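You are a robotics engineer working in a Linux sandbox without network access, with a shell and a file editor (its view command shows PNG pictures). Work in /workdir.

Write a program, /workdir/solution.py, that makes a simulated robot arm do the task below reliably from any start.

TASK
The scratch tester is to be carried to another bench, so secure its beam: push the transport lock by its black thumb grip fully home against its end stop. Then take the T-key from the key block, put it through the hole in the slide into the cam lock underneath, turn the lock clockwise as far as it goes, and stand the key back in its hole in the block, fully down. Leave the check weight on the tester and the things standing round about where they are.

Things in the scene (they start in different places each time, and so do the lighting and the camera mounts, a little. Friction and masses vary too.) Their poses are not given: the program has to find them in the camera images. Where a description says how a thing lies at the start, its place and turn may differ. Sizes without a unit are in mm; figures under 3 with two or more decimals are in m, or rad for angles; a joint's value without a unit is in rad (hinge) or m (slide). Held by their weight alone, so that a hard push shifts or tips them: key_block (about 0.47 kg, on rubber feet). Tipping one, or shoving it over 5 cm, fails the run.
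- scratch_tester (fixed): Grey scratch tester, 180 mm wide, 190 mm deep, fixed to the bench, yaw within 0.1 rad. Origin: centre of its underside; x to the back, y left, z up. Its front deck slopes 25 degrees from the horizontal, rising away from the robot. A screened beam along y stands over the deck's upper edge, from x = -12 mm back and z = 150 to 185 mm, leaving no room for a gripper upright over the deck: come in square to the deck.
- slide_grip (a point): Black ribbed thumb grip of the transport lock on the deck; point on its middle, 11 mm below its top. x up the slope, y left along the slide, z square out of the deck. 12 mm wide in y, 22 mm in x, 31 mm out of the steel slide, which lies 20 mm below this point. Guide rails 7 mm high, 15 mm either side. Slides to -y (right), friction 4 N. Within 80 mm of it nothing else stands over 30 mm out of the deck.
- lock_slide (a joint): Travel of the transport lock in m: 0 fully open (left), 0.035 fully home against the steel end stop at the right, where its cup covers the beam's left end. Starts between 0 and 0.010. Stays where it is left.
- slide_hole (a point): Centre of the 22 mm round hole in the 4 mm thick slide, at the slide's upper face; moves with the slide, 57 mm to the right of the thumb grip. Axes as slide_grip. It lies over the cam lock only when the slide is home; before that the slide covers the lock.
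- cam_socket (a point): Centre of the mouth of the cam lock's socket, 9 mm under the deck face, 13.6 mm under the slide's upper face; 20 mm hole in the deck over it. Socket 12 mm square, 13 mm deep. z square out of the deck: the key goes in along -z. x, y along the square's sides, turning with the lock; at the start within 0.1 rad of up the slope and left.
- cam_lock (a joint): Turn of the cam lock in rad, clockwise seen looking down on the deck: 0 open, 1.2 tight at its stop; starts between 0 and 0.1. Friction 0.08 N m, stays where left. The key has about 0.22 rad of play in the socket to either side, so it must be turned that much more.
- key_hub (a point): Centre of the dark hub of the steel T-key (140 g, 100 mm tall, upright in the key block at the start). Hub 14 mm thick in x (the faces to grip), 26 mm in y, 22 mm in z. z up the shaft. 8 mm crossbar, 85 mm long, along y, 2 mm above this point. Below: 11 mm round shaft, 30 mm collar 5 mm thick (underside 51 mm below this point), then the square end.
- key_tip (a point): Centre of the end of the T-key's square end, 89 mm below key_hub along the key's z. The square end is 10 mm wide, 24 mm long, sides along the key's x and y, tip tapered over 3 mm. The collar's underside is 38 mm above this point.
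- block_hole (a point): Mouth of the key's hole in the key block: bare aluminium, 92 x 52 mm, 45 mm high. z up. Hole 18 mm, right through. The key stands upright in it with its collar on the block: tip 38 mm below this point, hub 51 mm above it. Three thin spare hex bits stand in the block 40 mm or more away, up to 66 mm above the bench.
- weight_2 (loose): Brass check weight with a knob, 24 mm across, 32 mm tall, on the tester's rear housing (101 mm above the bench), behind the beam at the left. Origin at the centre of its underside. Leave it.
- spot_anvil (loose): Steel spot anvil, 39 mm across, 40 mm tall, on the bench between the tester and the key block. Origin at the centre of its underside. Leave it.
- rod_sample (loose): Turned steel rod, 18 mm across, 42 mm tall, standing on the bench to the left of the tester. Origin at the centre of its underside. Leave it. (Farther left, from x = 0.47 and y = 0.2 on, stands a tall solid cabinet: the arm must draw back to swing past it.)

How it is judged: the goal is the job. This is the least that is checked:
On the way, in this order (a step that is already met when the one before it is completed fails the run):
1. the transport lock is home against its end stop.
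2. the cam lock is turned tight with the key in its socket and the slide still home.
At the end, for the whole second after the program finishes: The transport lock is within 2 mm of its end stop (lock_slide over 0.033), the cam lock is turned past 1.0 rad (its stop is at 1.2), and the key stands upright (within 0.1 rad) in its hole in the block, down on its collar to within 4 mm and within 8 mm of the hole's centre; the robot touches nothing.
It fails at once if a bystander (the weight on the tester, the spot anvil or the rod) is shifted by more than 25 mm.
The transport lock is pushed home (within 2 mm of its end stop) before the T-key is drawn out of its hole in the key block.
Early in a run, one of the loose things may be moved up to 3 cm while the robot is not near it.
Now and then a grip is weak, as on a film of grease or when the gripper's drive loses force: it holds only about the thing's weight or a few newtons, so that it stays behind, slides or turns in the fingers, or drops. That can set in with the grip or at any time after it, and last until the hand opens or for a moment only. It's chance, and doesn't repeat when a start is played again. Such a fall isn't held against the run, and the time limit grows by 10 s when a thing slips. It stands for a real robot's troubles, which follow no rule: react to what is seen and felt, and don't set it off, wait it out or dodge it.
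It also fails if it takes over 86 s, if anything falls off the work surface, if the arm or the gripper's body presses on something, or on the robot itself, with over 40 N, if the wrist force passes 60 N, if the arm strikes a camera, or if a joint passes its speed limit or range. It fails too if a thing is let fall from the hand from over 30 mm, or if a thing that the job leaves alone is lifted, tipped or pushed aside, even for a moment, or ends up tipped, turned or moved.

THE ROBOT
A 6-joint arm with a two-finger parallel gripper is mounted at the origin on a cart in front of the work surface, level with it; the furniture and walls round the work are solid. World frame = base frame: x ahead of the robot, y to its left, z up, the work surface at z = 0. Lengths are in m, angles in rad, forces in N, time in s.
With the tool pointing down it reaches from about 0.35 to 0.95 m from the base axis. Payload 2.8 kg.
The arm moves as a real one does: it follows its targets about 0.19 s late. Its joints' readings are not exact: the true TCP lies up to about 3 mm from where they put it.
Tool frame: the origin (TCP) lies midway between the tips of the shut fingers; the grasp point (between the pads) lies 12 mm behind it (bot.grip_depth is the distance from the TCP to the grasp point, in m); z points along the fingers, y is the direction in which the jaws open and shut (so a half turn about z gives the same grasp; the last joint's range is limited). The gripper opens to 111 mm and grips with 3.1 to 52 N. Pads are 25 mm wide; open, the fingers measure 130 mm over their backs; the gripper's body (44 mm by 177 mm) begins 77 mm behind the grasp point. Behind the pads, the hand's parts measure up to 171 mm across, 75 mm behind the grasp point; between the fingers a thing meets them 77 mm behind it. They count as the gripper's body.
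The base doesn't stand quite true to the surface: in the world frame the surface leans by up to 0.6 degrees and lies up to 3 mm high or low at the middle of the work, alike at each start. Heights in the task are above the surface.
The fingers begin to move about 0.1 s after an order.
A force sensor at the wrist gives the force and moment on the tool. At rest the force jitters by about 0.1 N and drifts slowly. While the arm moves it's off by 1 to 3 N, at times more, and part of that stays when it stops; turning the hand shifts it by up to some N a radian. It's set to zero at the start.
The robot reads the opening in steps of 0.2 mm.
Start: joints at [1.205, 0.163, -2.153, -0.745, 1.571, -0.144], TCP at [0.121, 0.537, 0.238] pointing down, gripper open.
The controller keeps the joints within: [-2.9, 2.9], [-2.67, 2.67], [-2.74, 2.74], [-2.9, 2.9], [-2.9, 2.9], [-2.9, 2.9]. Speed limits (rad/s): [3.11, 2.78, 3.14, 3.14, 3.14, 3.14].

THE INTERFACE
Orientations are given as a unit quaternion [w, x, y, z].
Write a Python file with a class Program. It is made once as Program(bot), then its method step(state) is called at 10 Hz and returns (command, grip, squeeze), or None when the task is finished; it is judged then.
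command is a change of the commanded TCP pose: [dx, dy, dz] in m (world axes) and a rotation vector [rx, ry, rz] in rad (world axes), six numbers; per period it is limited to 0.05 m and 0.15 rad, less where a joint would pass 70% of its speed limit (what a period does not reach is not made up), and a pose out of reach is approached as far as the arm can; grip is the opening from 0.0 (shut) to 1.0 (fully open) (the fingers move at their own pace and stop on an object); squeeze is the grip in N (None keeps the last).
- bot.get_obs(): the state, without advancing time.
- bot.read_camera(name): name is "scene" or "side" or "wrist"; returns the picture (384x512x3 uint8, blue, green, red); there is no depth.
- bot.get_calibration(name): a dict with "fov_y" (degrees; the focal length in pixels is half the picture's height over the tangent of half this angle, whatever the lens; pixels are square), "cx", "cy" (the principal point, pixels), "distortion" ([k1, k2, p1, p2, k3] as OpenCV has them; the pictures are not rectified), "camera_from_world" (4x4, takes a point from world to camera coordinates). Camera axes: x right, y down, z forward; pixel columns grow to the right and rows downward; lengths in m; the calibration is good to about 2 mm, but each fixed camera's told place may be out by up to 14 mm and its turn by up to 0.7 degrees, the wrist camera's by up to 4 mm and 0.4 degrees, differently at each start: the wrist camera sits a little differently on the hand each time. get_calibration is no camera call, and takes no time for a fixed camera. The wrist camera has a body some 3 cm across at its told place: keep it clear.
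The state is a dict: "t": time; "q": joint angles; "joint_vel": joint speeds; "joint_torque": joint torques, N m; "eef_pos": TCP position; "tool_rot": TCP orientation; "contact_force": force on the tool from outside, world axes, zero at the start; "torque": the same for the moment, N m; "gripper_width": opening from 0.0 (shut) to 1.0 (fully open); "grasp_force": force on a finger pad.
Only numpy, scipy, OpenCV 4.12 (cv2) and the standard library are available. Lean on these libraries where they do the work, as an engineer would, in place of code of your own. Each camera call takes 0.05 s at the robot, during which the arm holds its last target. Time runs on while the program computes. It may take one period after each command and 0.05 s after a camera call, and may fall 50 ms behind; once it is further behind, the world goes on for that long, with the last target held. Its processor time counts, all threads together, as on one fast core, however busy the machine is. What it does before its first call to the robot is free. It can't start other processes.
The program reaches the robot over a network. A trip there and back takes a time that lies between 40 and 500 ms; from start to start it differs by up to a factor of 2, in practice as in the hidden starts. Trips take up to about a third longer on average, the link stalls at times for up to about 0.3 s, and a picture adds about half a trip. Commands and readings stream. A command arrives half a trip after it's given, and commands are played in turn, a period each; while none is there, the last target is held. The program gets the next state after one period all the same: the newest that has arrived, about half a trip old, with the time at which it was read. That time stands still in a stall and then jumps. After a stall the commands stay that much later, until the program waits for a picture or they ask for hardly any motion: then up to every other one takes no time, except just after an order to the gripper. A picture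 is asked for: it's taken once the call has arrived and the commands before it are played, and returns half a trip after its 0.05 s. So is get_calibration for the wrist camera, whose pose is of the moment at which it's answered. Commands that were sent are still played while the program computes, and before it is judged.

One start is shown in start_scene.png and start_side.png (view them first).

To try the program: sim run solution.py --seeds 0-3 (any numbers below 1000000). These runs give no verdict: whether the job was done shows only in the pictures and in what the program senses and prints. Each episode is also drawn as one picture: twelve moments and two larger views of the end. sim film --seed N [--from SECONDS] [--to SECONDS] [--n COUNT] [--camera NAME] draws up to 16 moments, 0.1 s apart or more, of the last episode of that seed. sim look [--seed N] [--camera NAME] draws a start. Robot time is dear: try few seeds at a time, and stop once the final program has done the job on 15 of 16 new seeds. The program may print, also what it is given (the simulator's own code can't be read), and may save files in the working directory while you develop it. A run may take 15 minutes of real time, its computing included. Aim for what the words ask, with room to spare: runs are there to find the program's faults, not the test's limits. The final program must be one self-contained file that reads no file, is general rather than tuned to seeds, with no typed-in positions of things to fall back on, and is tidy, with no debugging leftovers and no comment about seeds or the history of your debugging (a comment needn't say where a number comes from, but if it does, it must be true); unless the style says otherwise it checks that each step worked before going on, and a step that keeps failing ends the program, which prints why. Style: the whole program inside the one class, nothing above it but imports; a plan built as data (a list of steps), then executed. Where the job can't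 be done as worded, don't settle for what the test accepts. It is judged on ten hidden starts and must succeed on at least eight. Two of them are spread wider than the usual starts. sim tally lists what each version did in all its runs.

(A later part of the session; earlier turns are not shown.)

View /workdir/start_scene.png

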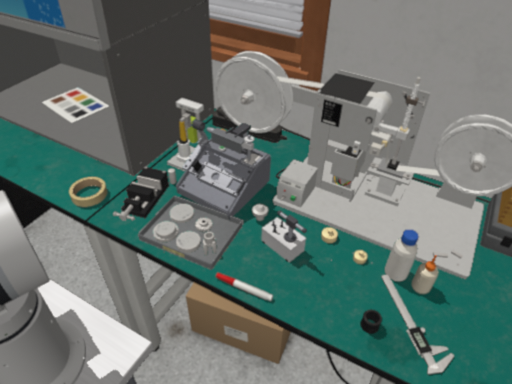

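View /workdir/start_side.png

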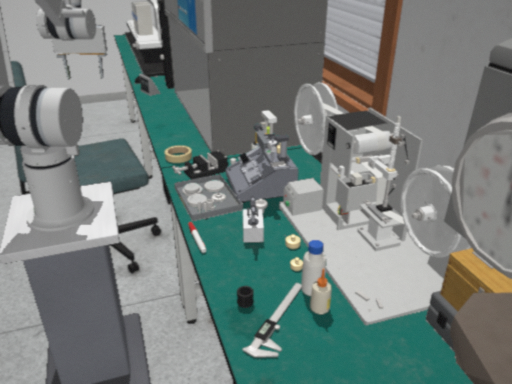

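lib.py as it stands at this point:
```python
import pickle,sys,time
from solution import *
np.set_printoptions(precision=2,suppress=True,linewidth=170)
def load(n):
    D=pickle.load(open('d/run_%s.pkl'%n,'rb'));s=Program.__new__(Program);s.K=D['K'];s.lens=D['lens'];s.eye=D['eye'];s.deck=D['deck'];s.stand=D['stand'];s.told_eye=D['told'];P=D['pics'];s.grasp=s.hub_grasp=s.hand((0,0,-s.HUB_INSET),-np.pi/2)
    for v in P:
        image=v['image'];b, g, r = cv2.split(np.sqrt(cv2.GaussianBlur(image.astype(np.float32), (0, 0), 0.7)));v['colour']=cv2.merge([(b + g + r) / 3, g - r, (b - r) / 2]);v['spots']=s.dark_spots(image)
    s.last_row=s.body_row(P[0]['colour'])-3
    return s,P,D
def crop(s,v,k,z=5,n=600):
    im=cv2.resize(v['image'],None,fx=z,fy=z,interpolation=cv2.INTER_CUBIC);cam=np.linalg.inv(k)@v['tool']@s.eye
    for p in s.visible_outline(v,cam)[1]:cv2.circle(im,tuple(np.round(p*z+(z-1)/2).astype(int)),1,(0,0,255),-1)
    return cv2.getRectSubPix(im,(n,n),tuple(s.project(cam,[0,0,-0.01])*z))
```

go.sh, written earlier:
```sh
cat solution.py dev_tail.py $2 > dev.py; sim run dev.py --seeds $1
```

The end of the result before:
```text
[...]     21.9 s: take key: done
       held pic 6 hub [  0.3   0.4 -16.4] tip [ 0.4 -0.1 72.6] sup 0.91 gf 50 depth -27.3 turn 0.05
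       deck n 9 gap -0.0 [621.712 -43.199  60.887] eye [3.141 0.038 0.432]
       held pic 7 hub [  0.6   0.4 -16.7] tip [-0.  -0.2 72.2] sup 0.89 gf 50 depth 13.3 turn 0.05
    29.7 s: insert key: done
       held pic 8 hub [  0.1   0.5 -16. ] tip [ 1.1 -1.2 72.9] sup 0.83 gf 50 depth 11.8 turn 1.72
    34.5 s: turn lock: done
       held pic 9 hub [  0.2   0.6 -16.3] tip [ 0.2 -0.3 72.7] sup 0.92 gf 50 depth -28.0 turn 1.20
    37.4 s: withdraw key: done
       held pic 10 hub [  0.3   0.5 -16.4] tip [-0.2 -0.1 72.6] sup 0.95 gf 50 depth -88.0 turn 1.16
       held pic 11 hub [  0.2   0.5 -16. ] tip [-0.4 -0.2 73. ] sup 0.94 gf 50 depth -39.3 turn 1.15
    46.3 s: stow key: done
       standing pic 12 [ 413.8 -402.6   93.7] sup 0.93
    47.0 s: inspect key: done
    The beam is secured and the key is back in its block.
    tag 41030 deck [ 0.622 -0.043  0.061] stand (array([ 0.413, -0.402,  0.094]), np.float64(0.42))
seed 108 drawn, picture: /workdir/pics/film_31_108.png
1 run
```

```bash
cd /workdir; cat > t10.py <<'E'
from lib import *
for n in (41030,41929,41772,40081,41310,39712):
    s,P,D=load(n);I=np.linalg.inv(s.deck);rows=[];f0=None
    for st,T,g,k in D['log']:
        p=s.apply(I,st['eef_pos'])*1000
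        if k=='held' and np.hypot(p[0],p[1]+30)<8 and p[2]<72:
            F=I[:3,:3]@st['contact_force'];f0=F if f0 is None else f0;rows.append(np.r_[p,F-f0])
        if k=='held in socket':break
    r=np.array(rows);m=(r[:,2]<65)&(r[:,2]>55);print(n,'xy',r[m,:2].mean(0),'F mean',r[m,3:].mean(0),'maxFz',r[m,5].max().round(1),'end',r[-1])
E
python3 t10.py
```

```text
41030 xy [  0.08 -29.22] F mean [-0.42 -0.01 -0.28] maxFz 0.1 end [  0.7  -29.25  49.96  -3.85   0.05  15.07]
41929 xy [  0.05 -29.28] F mean [0.12 0.17 0.21] maxFz 0.7 end [  0.61 -29.32  50.07  -4.82   0.21  17.63]
41772 xy [  0.18 -29.13] F mean [-0.35 -0.33  0.34] maxFz 0.6 end [  0.68 -29.12  49.59  -6.53   0.31  21.24]
40081 xy [  0.14 -29.36] F mean [0.   0.02 0.39] maxFz 0.8 end [  0.7  -29.4   50.17  -3.42  -0.19  17.29]
41310 xy [ -0.3  -29.15] F mean [ 0.36 -0.01  0.53] maxFz 0.8 end [  0.33 -29.22  50.04  -3.35   0.08  17.46]
39712 xy [ -0.25 -29.15] F mean [ 0.02 -0.05 -0.05] maxFz 0.5 end [  0.41 -29.34  49.63  -4.6    1.43  17.32]
```

```bash
cd /workdir; sim run solution.py --seeds 200-205 | grep -v -e ': done$' -e drawn -e printed
```

```text
seed 200: ran (47.28 s, 0.36 s of it while the program computed)
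  peaks (forces smoothed over 0.04 s; joint_speed as a share of its limit): {'wrist_N': 16.71, 'joint_speed': 0.48}
    The beam is secured and the key is back in its block.
seed 201: ran (51.2 s, 0.54 s of it while the program computed)
  peaks (forces smoothed over 0.04 s; joint_speed as a share of its limit): {'wrist_N': 18.54, 'joint_speed': 0.49}
    20.7 s: take key: the key has left the fingers
    The beam is secured and the key is back in its block.
seed 202: ran (45.43 s, 0.38 s of it while the program computed)
  peaks (forces smoothed over 0.04 s; joint_speed as a share of its limit): {'wrist_N': 22.53, 'joint_speed': 0.49}
    The beam is secured and the key is back in its block.
seed 203: ran (46.7 s, 0.34 s of it while the program computed)
  peaks (forces smoothed over 0.04 s; joint_speed as a share of its limit): {'wrist_N': 15.96, 'joint_speed': 0.47}
    The beam is secured and the key is back in its block.
seed 204: ran (47.7 s, 0.55 s of it while the program computed)
  peaks (forces smoothed over 0.04 s; joint_speed as a share of its limit): {'wrist_N': 16.62, 'joint_speed': 0.46}
    The beam is secured and the key is back in its block.
seed 205: ran (47.53 s, 0.41 s of it while the program computed)
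  peaks (forces smoothed over 0.04 s; joint_speed as a share of its limit): {'wrist_N': 20.67, 'joint_speed': 0.46}
    The beam is secured and the key is back in its block.
6 run
```

```bash
cd /workdir; sim run solution.py --seeds 206-210 | grep -v -e ': done$' -e drawn -e printed
```

```text
seed 206: ran (46.87 s, 0.48 s of it while the program computed)
  peaks (forces smoothed over 0.04 s; joint_speed as a share of its limit): {'wrist_N': 17.13, 'joint_speed': 0.47}
    The beam is secured and the key is back in its block.
seed 207: ran (46.94 s, 0.41 s of it while the program computed)
  peaks (forces smoothed over 0.04 s; joint_speed as a share of its limit): {'wrist_N': 19.29, 'joint_speed': 0.48}
    The beam is secured and the key is back in its block.
seed 208: ran (50.18 s, 0.42 s of it while the program computed)
  peaks (forces smoothed over 0.04 s; joint_speed as a share of its limit): {'wrist_N': 16.42, 'joint_speed': 0.48}
    21.2 s: take key: the fingers have no firm hold of the hub
    The beam is secured and the key is back in its block.
seed 209: ran (46.86 s, 0.39 s of it while the program computed)
  peaks (forces smoothed over 0.04 s; joint_speed as a share of its limit): {'wrist_N': 18.01, 'joint_speed': 0.49}
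    The beam is secured and the key is back in its block.
seed 210: ran (48.1 s, 0.3 s of it while the program computed)
  peaks (forces smoothed over 0.04 s; joint_speed as a share of its limit): {'wrist_N': 22.71, 'joint_speed': 0.47}
    The beam is secured and the key is back in its block.
5 run
```

```bash
cd /workdir; sim run solution.py --seeds 211-215 | grep -v -e ': done$' -e printed; sim tally | tail -30
python3 - <<'E'
import cv2,glob,numpy as np
T=[]
for n in range(200,216):
    f=sorted(glob.glob('pics/film_*_%d.png'%n))[-1];im=cv2.imread(f)
    T.append(np.vstack([im[:225,:300],im[450:675,900:]]).copy()[:, :]); 
    T[-1]=np.hstack([cv2.resize(im[60:190,60:270],(252,156)),cv2.resize(im[510:640,960:1170],(252,156))]);T[-1]=np.vstack([T[-1],cv2.resize(im[800:1080,:],(504,118))*0+0])[:156]
    T[-1]=np.vstack([T[-1],np.hstack([cv2.resize(im[790:1070,160:440],(252,252)),cv2.resize(im[830:1050,790:1010],(252,252))])])
cv2.imwrite('d/a.png',np.vstack([np.hstack(T[i:i+4]) for i in range(0,16,4)]))
E
```

View /workdir/d/a.png

```text
seed 211: ran (45.88 s, 0.34 s of it while the program computed)
  peaks (forces smoothed over 0.04 s; joint_speed as a share of its limit): {'wrist_N': 19.39, 'joint_speed': 0.48}
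    The beam is secured and the key is back in its block.
seed 212: ran (48.93 s, 0.59 s of it while the program computed)
  peaks (forces smoothed over 0.04 s; joint_speed as a share of its limit): {'wrist_N': 22.81, 'joint_speed': 0.48}
    The beam is secured and the key is back in its block.
seed 213: ran (47.46 s, 0.27 s of it while the program computed)
  peaks (forces smoothed over 0.04 s; joint_speed as a share of its limit): {'wrist_N': 21.02, 'joint_speed': 0.47}
    The beam is secured and the key is back in its block.
seed 214: ran (46.19 s, 0.35 s of it while the program computed)
  peaks (forces smoothed over 0.04 s; joint_speed as a share of its limit): {'wrist_N': 19.11, 'joint_speed': 0.49}
    The beam is secured and the key is back in its block.
seed 215: ran (47.17 s, 0.42 s of it while the program computed)
  peaks (forces smoothed over 0.04 s; joint_speed as a share of its limit): {'wrist_N': 16.77, 'joint_speed': 0.44}
    The beam is secured and the key is back in its block.
seed 211 drawn, picture: /workdir/pics/film_47_211.png
seed 212 drawn, picture: /workdir/pics/film_47_212.png
seed 213 drawn, picture: /workdir/pics/film_47_213.png
seed 214 drawn, picture: /workdir/pics/film_47_214.png
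seed 215 drawn, picture: /workdir/pics/film_47_215.png
5 run
versions 1-3: 3 runs
version 4, dev.py: 1 runs, on seeds 2; peak wrist force 19 N, highest fall 0 mm, largest shift of a thing to be left alone 0 mm
version 5, dev.py: 2 runs, on seeds 2-3; peak wrist force 30 N, highest fall 0 mm, largest shift of a thing to be left alone 0 mm
version 6, dev.py: 4 runs, on seeds 4-7; peak wrist force 18 N, highest fall 0 mm, largest shift of a thing to be left alone 0 mm
version 7, dev.py: 4 runs, on seeds 4-7; peak wrist force 23 N, highest fall 0 mm, largest shift of a thing to be left alone 0 mm
version 8, dev.py: 1 runs, on seeds 8; peak wrist force 17 N, highest fall 22 mm, largest shift of a thing to be left alone 0 mm
version 9, dev.py: 1 runs, on seeds 9; peak wrist force 30 N, highest fall 0 mm, largest shift of a thing to be left alone 0 mm
version 10, dev.py: 2 runs, on seeds 10-11; peak wrist force 18 N, highest fall 83 mm, largest shift of a thing to be left alone 0 mm
version 11, dev.py: 1 runs, on seeds 12; peak wrist force 29 N, highest fall 0 mm, largest shift of a thing to be left alone 0 mm
version 12, dev.py: 1 runs, on seeds 13; peak wrist force 27 N, highest fall 0 mm, largest shift of a thing to be left alone 0 mm
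version 13, solution.py: 10 runs, on seeds 100-109; peak wrist force 27 N, highest fall 0 mm, largest shift of a thing to be left alone 0 mm
version 14, dev.py: 1 runs, on seeds 108; peak wrist force 17 N, highest fall 0 mm, largest shift of a thing to be left alone 0 mm
version 15, solution.py as it stands: 16 runs, on seeds 200-215; peak wrist force 23 N, highest fall 0 mm, largest shift of a thing to be left alone 0 mm
```

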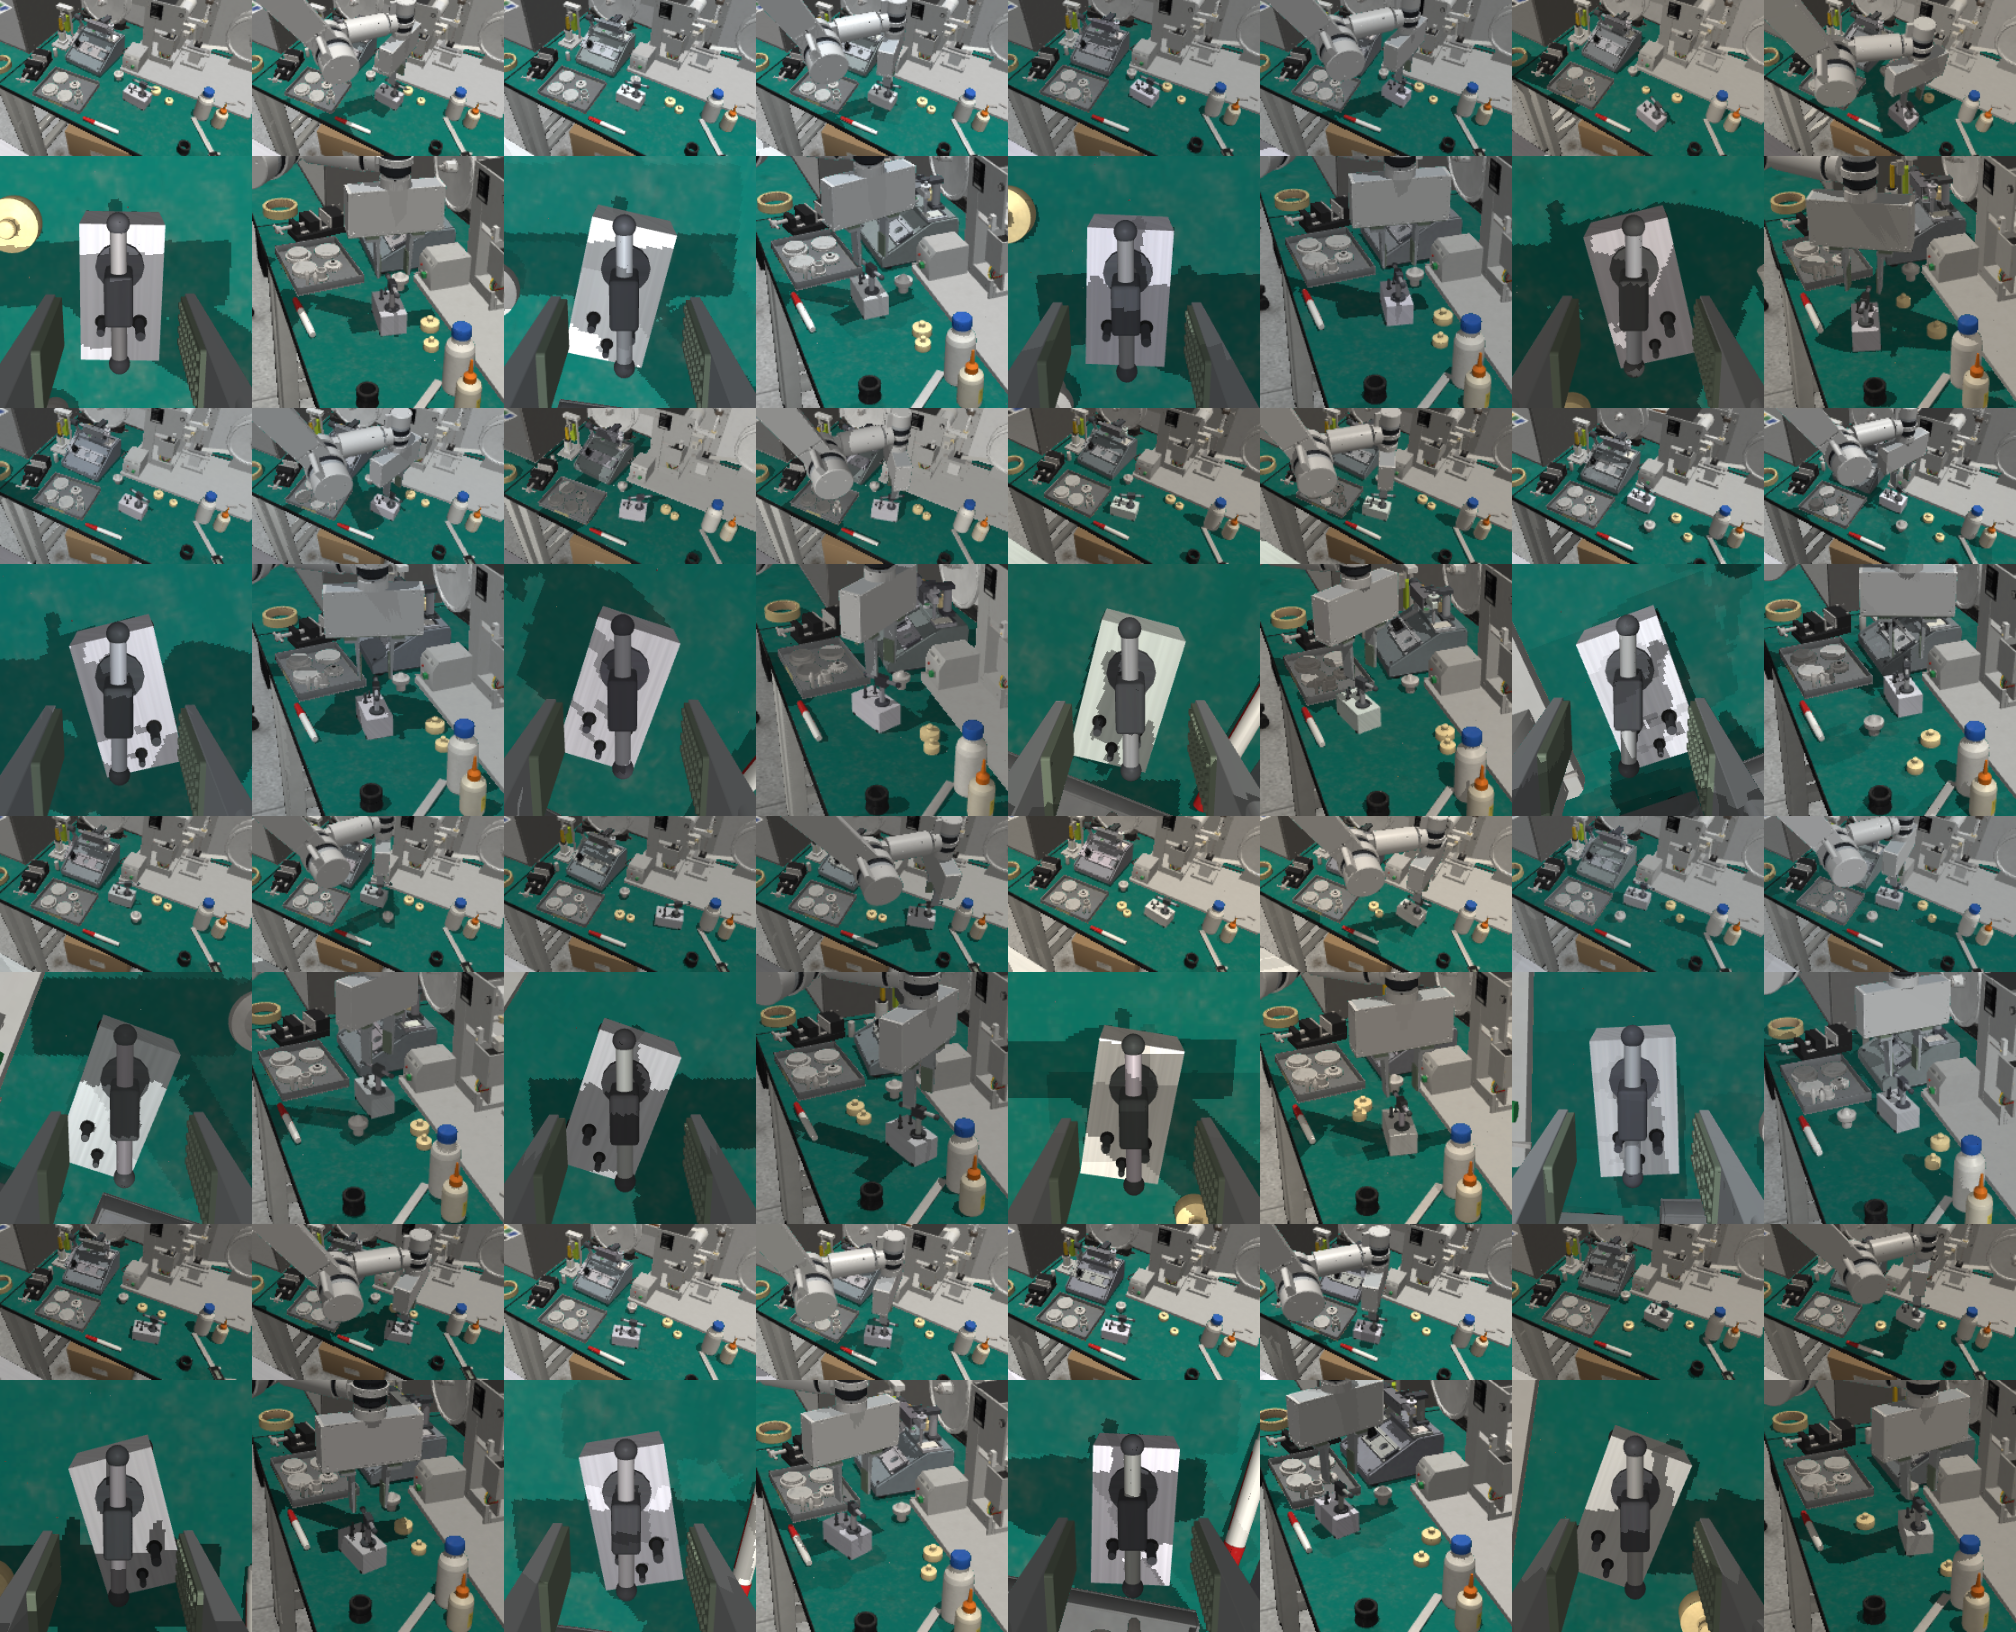

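```bash
cd /workdir; cat > t11.py <<'E'
from lib import *
s,P,D=load(40081);out=[]
for i,a in ((2,0.05),(11,1.2)):
    v=P[i];cam=np.linalg.inv(s.deck)@v['tool']@s.eye
    g=np.linspace(.02,-.02,600);X=np.stack(np.meshgrid(g,g,indexing='ij'),-1);X=np.dstack([X,0*X[...,0]])+s.SOCKET
    im=cv2.remap(v['image'],s.project(cam,X).astype(np.float32),None,cv2.INTER_CUBIC)
    c=s.apply(s.pose(rotvec=(0,0,-a)),[(.006,.006,0),(.006,-.006,0),(-.006,-.006,0),(-.006,.006,0)])
    im2=im.copy();cv2.polylines(im2,[np.int32(300-c[:,[1,0]]*15000)],True,(0,0,255),1);out+=[im,im2]
cv2.imwrite('d/a.png',cv2.resize(np.hstack(out),None,fx=.75,fy=.75))
E
python3 t11.py; mkdir -p dev_files; mv ed*.py t[0-9]*.py ex*.py x_*.py an.py ba.py kin.py lib.py percept.py dev.py dev_tail.py go.sh dev_files/; ls
```

View /workdir/d/a.png

```text
d
dev_files
pics
solution.py
start_scene.png
start_side.png
```

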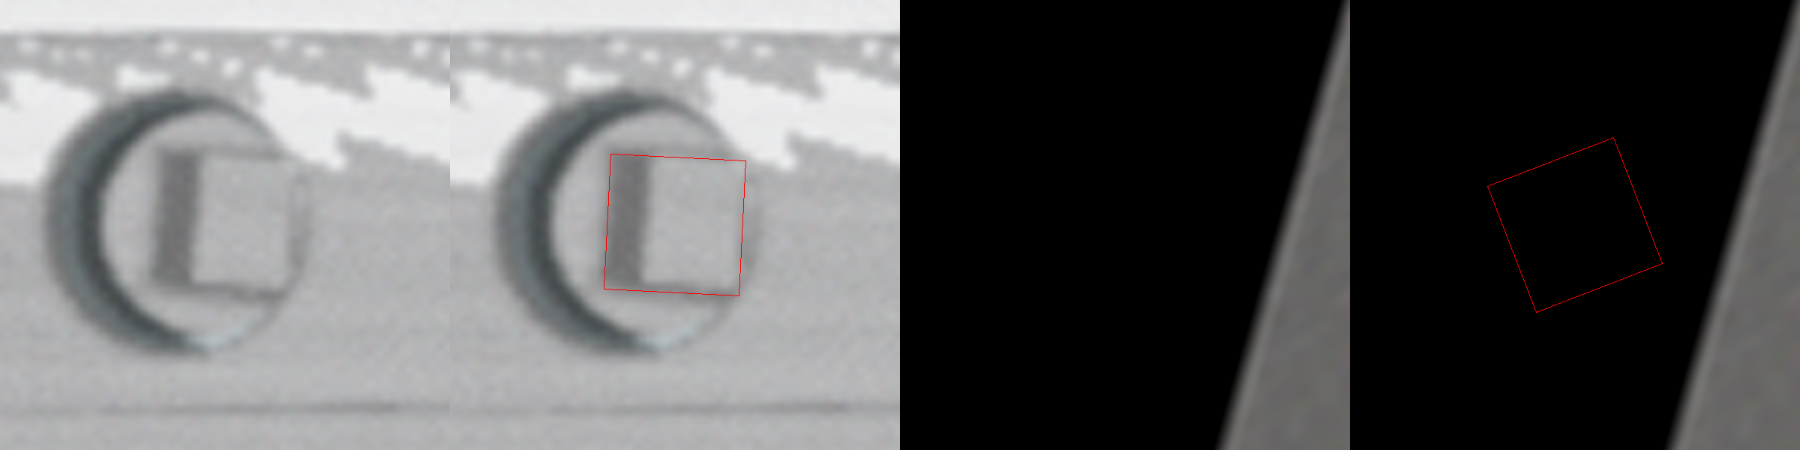

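```bash
cd /workdir; sim film --seed 215 --from 36.9 --to 37.6 --n 4 --camera wrist; python3 -c "
import cv2,glob;f=sorted(glob.glob('pics/part_*_215.png'))[-1];im=cv2.imread(f);print(im.shape);cv2.imwrite('d/a.png',cv2.resize(im,None,fx=1.7,fy=1.7,interpolation=cv2.INTER_CUBIC))"
```

View /workdir/d/a.png

```text
picture: /workdir/pics/part_3_215.png
(900, 1200, 3)
```

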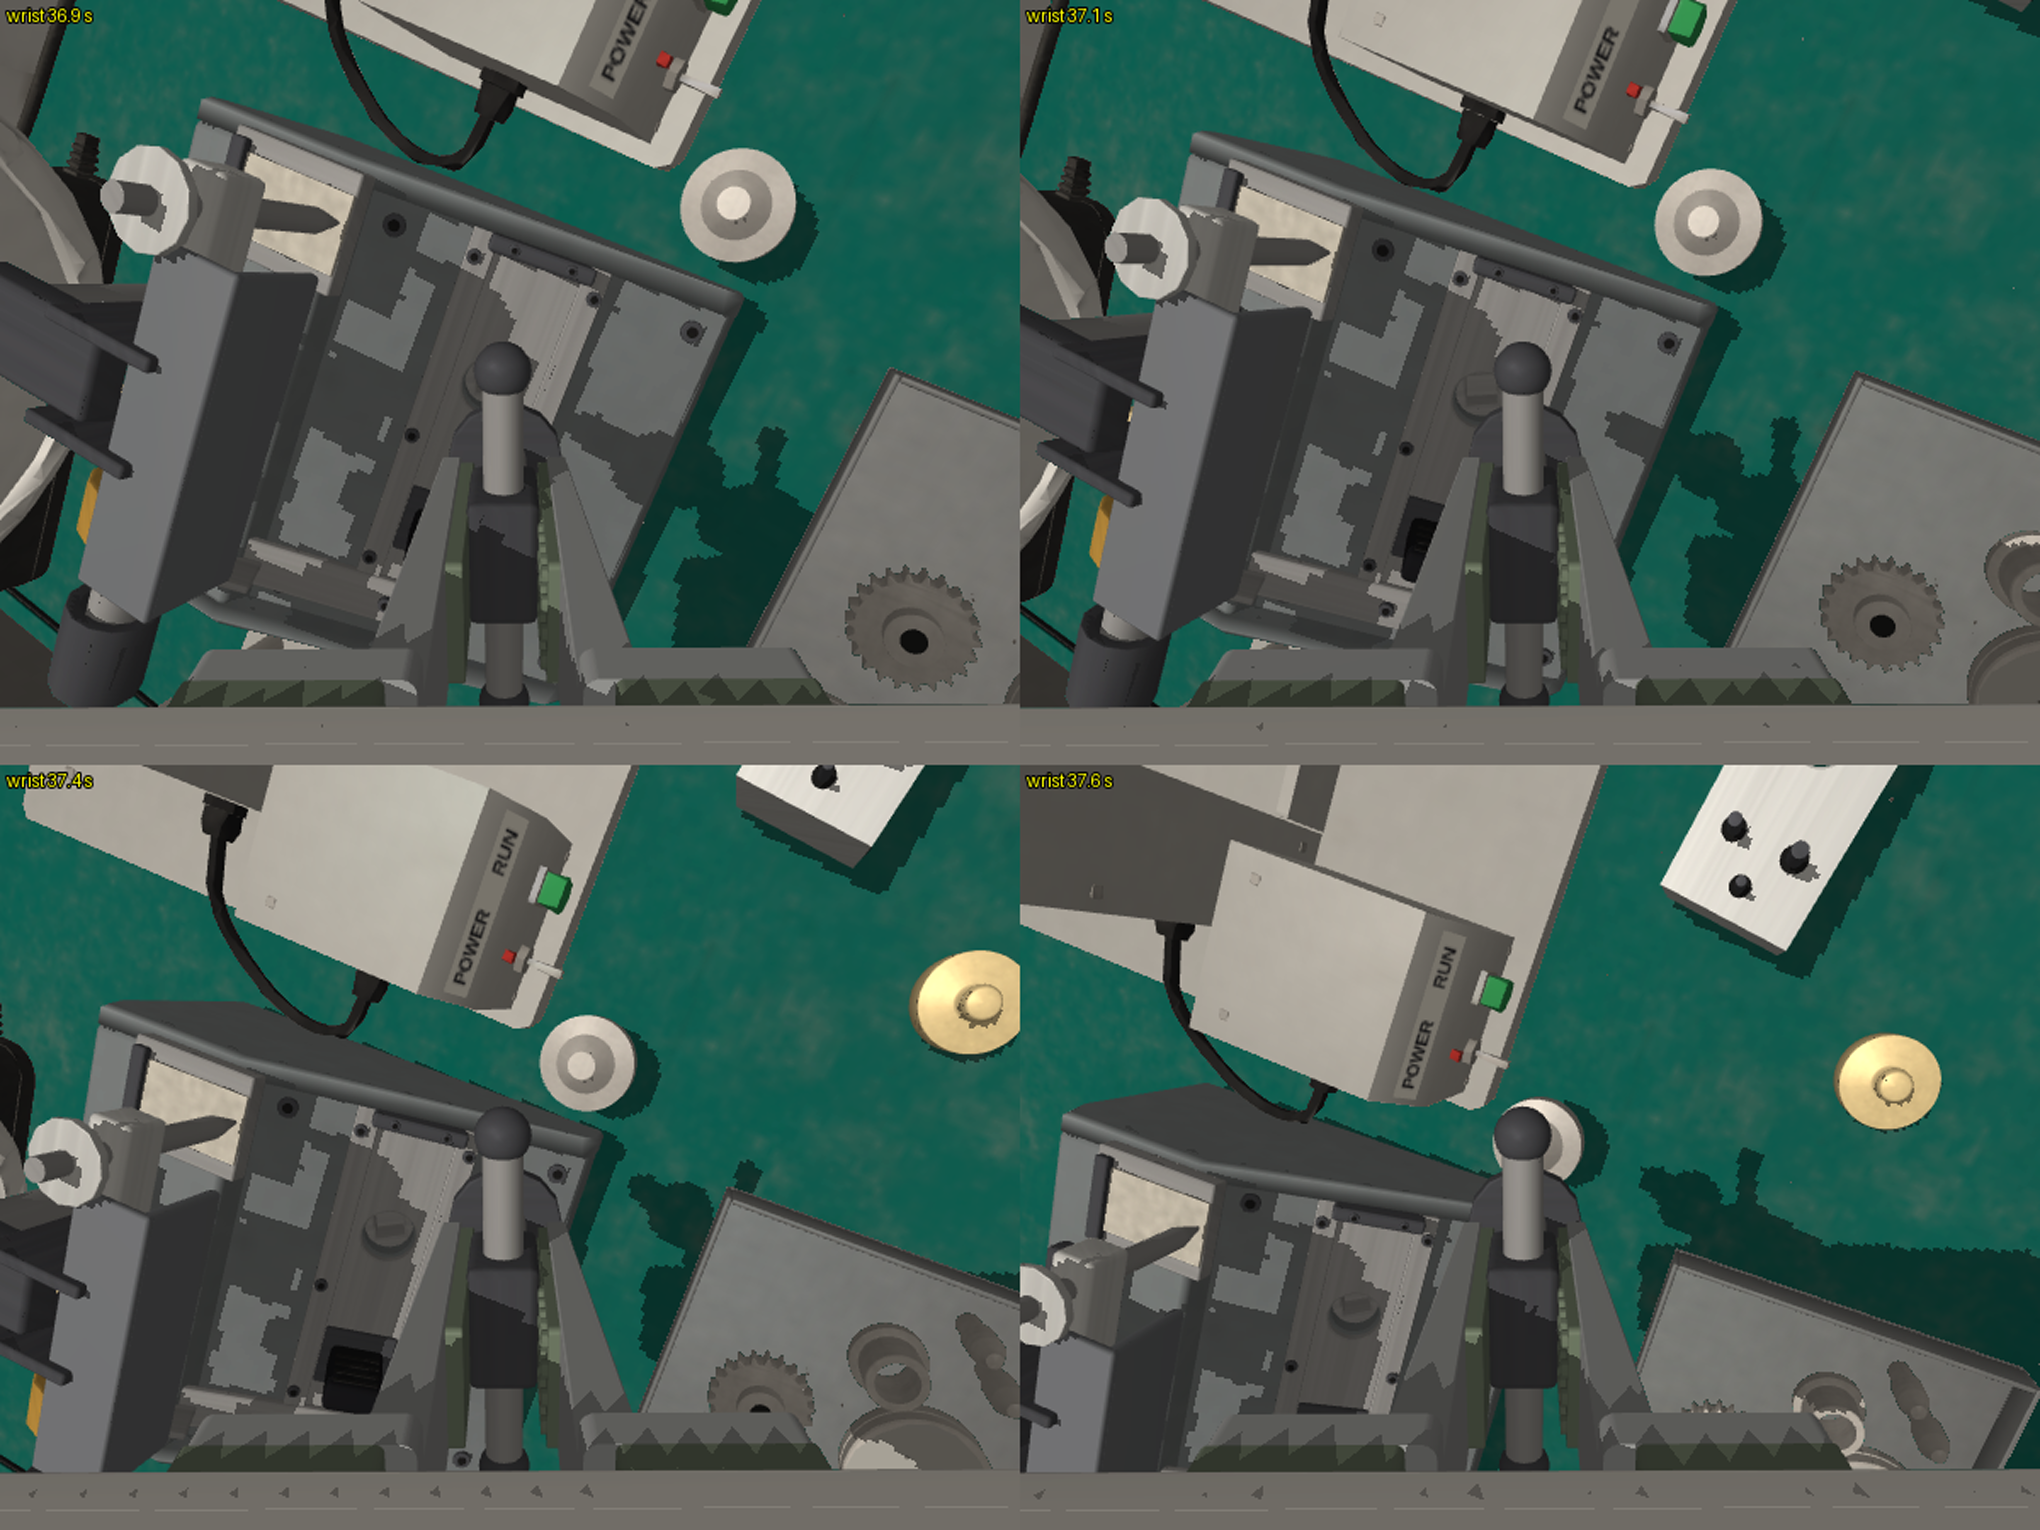

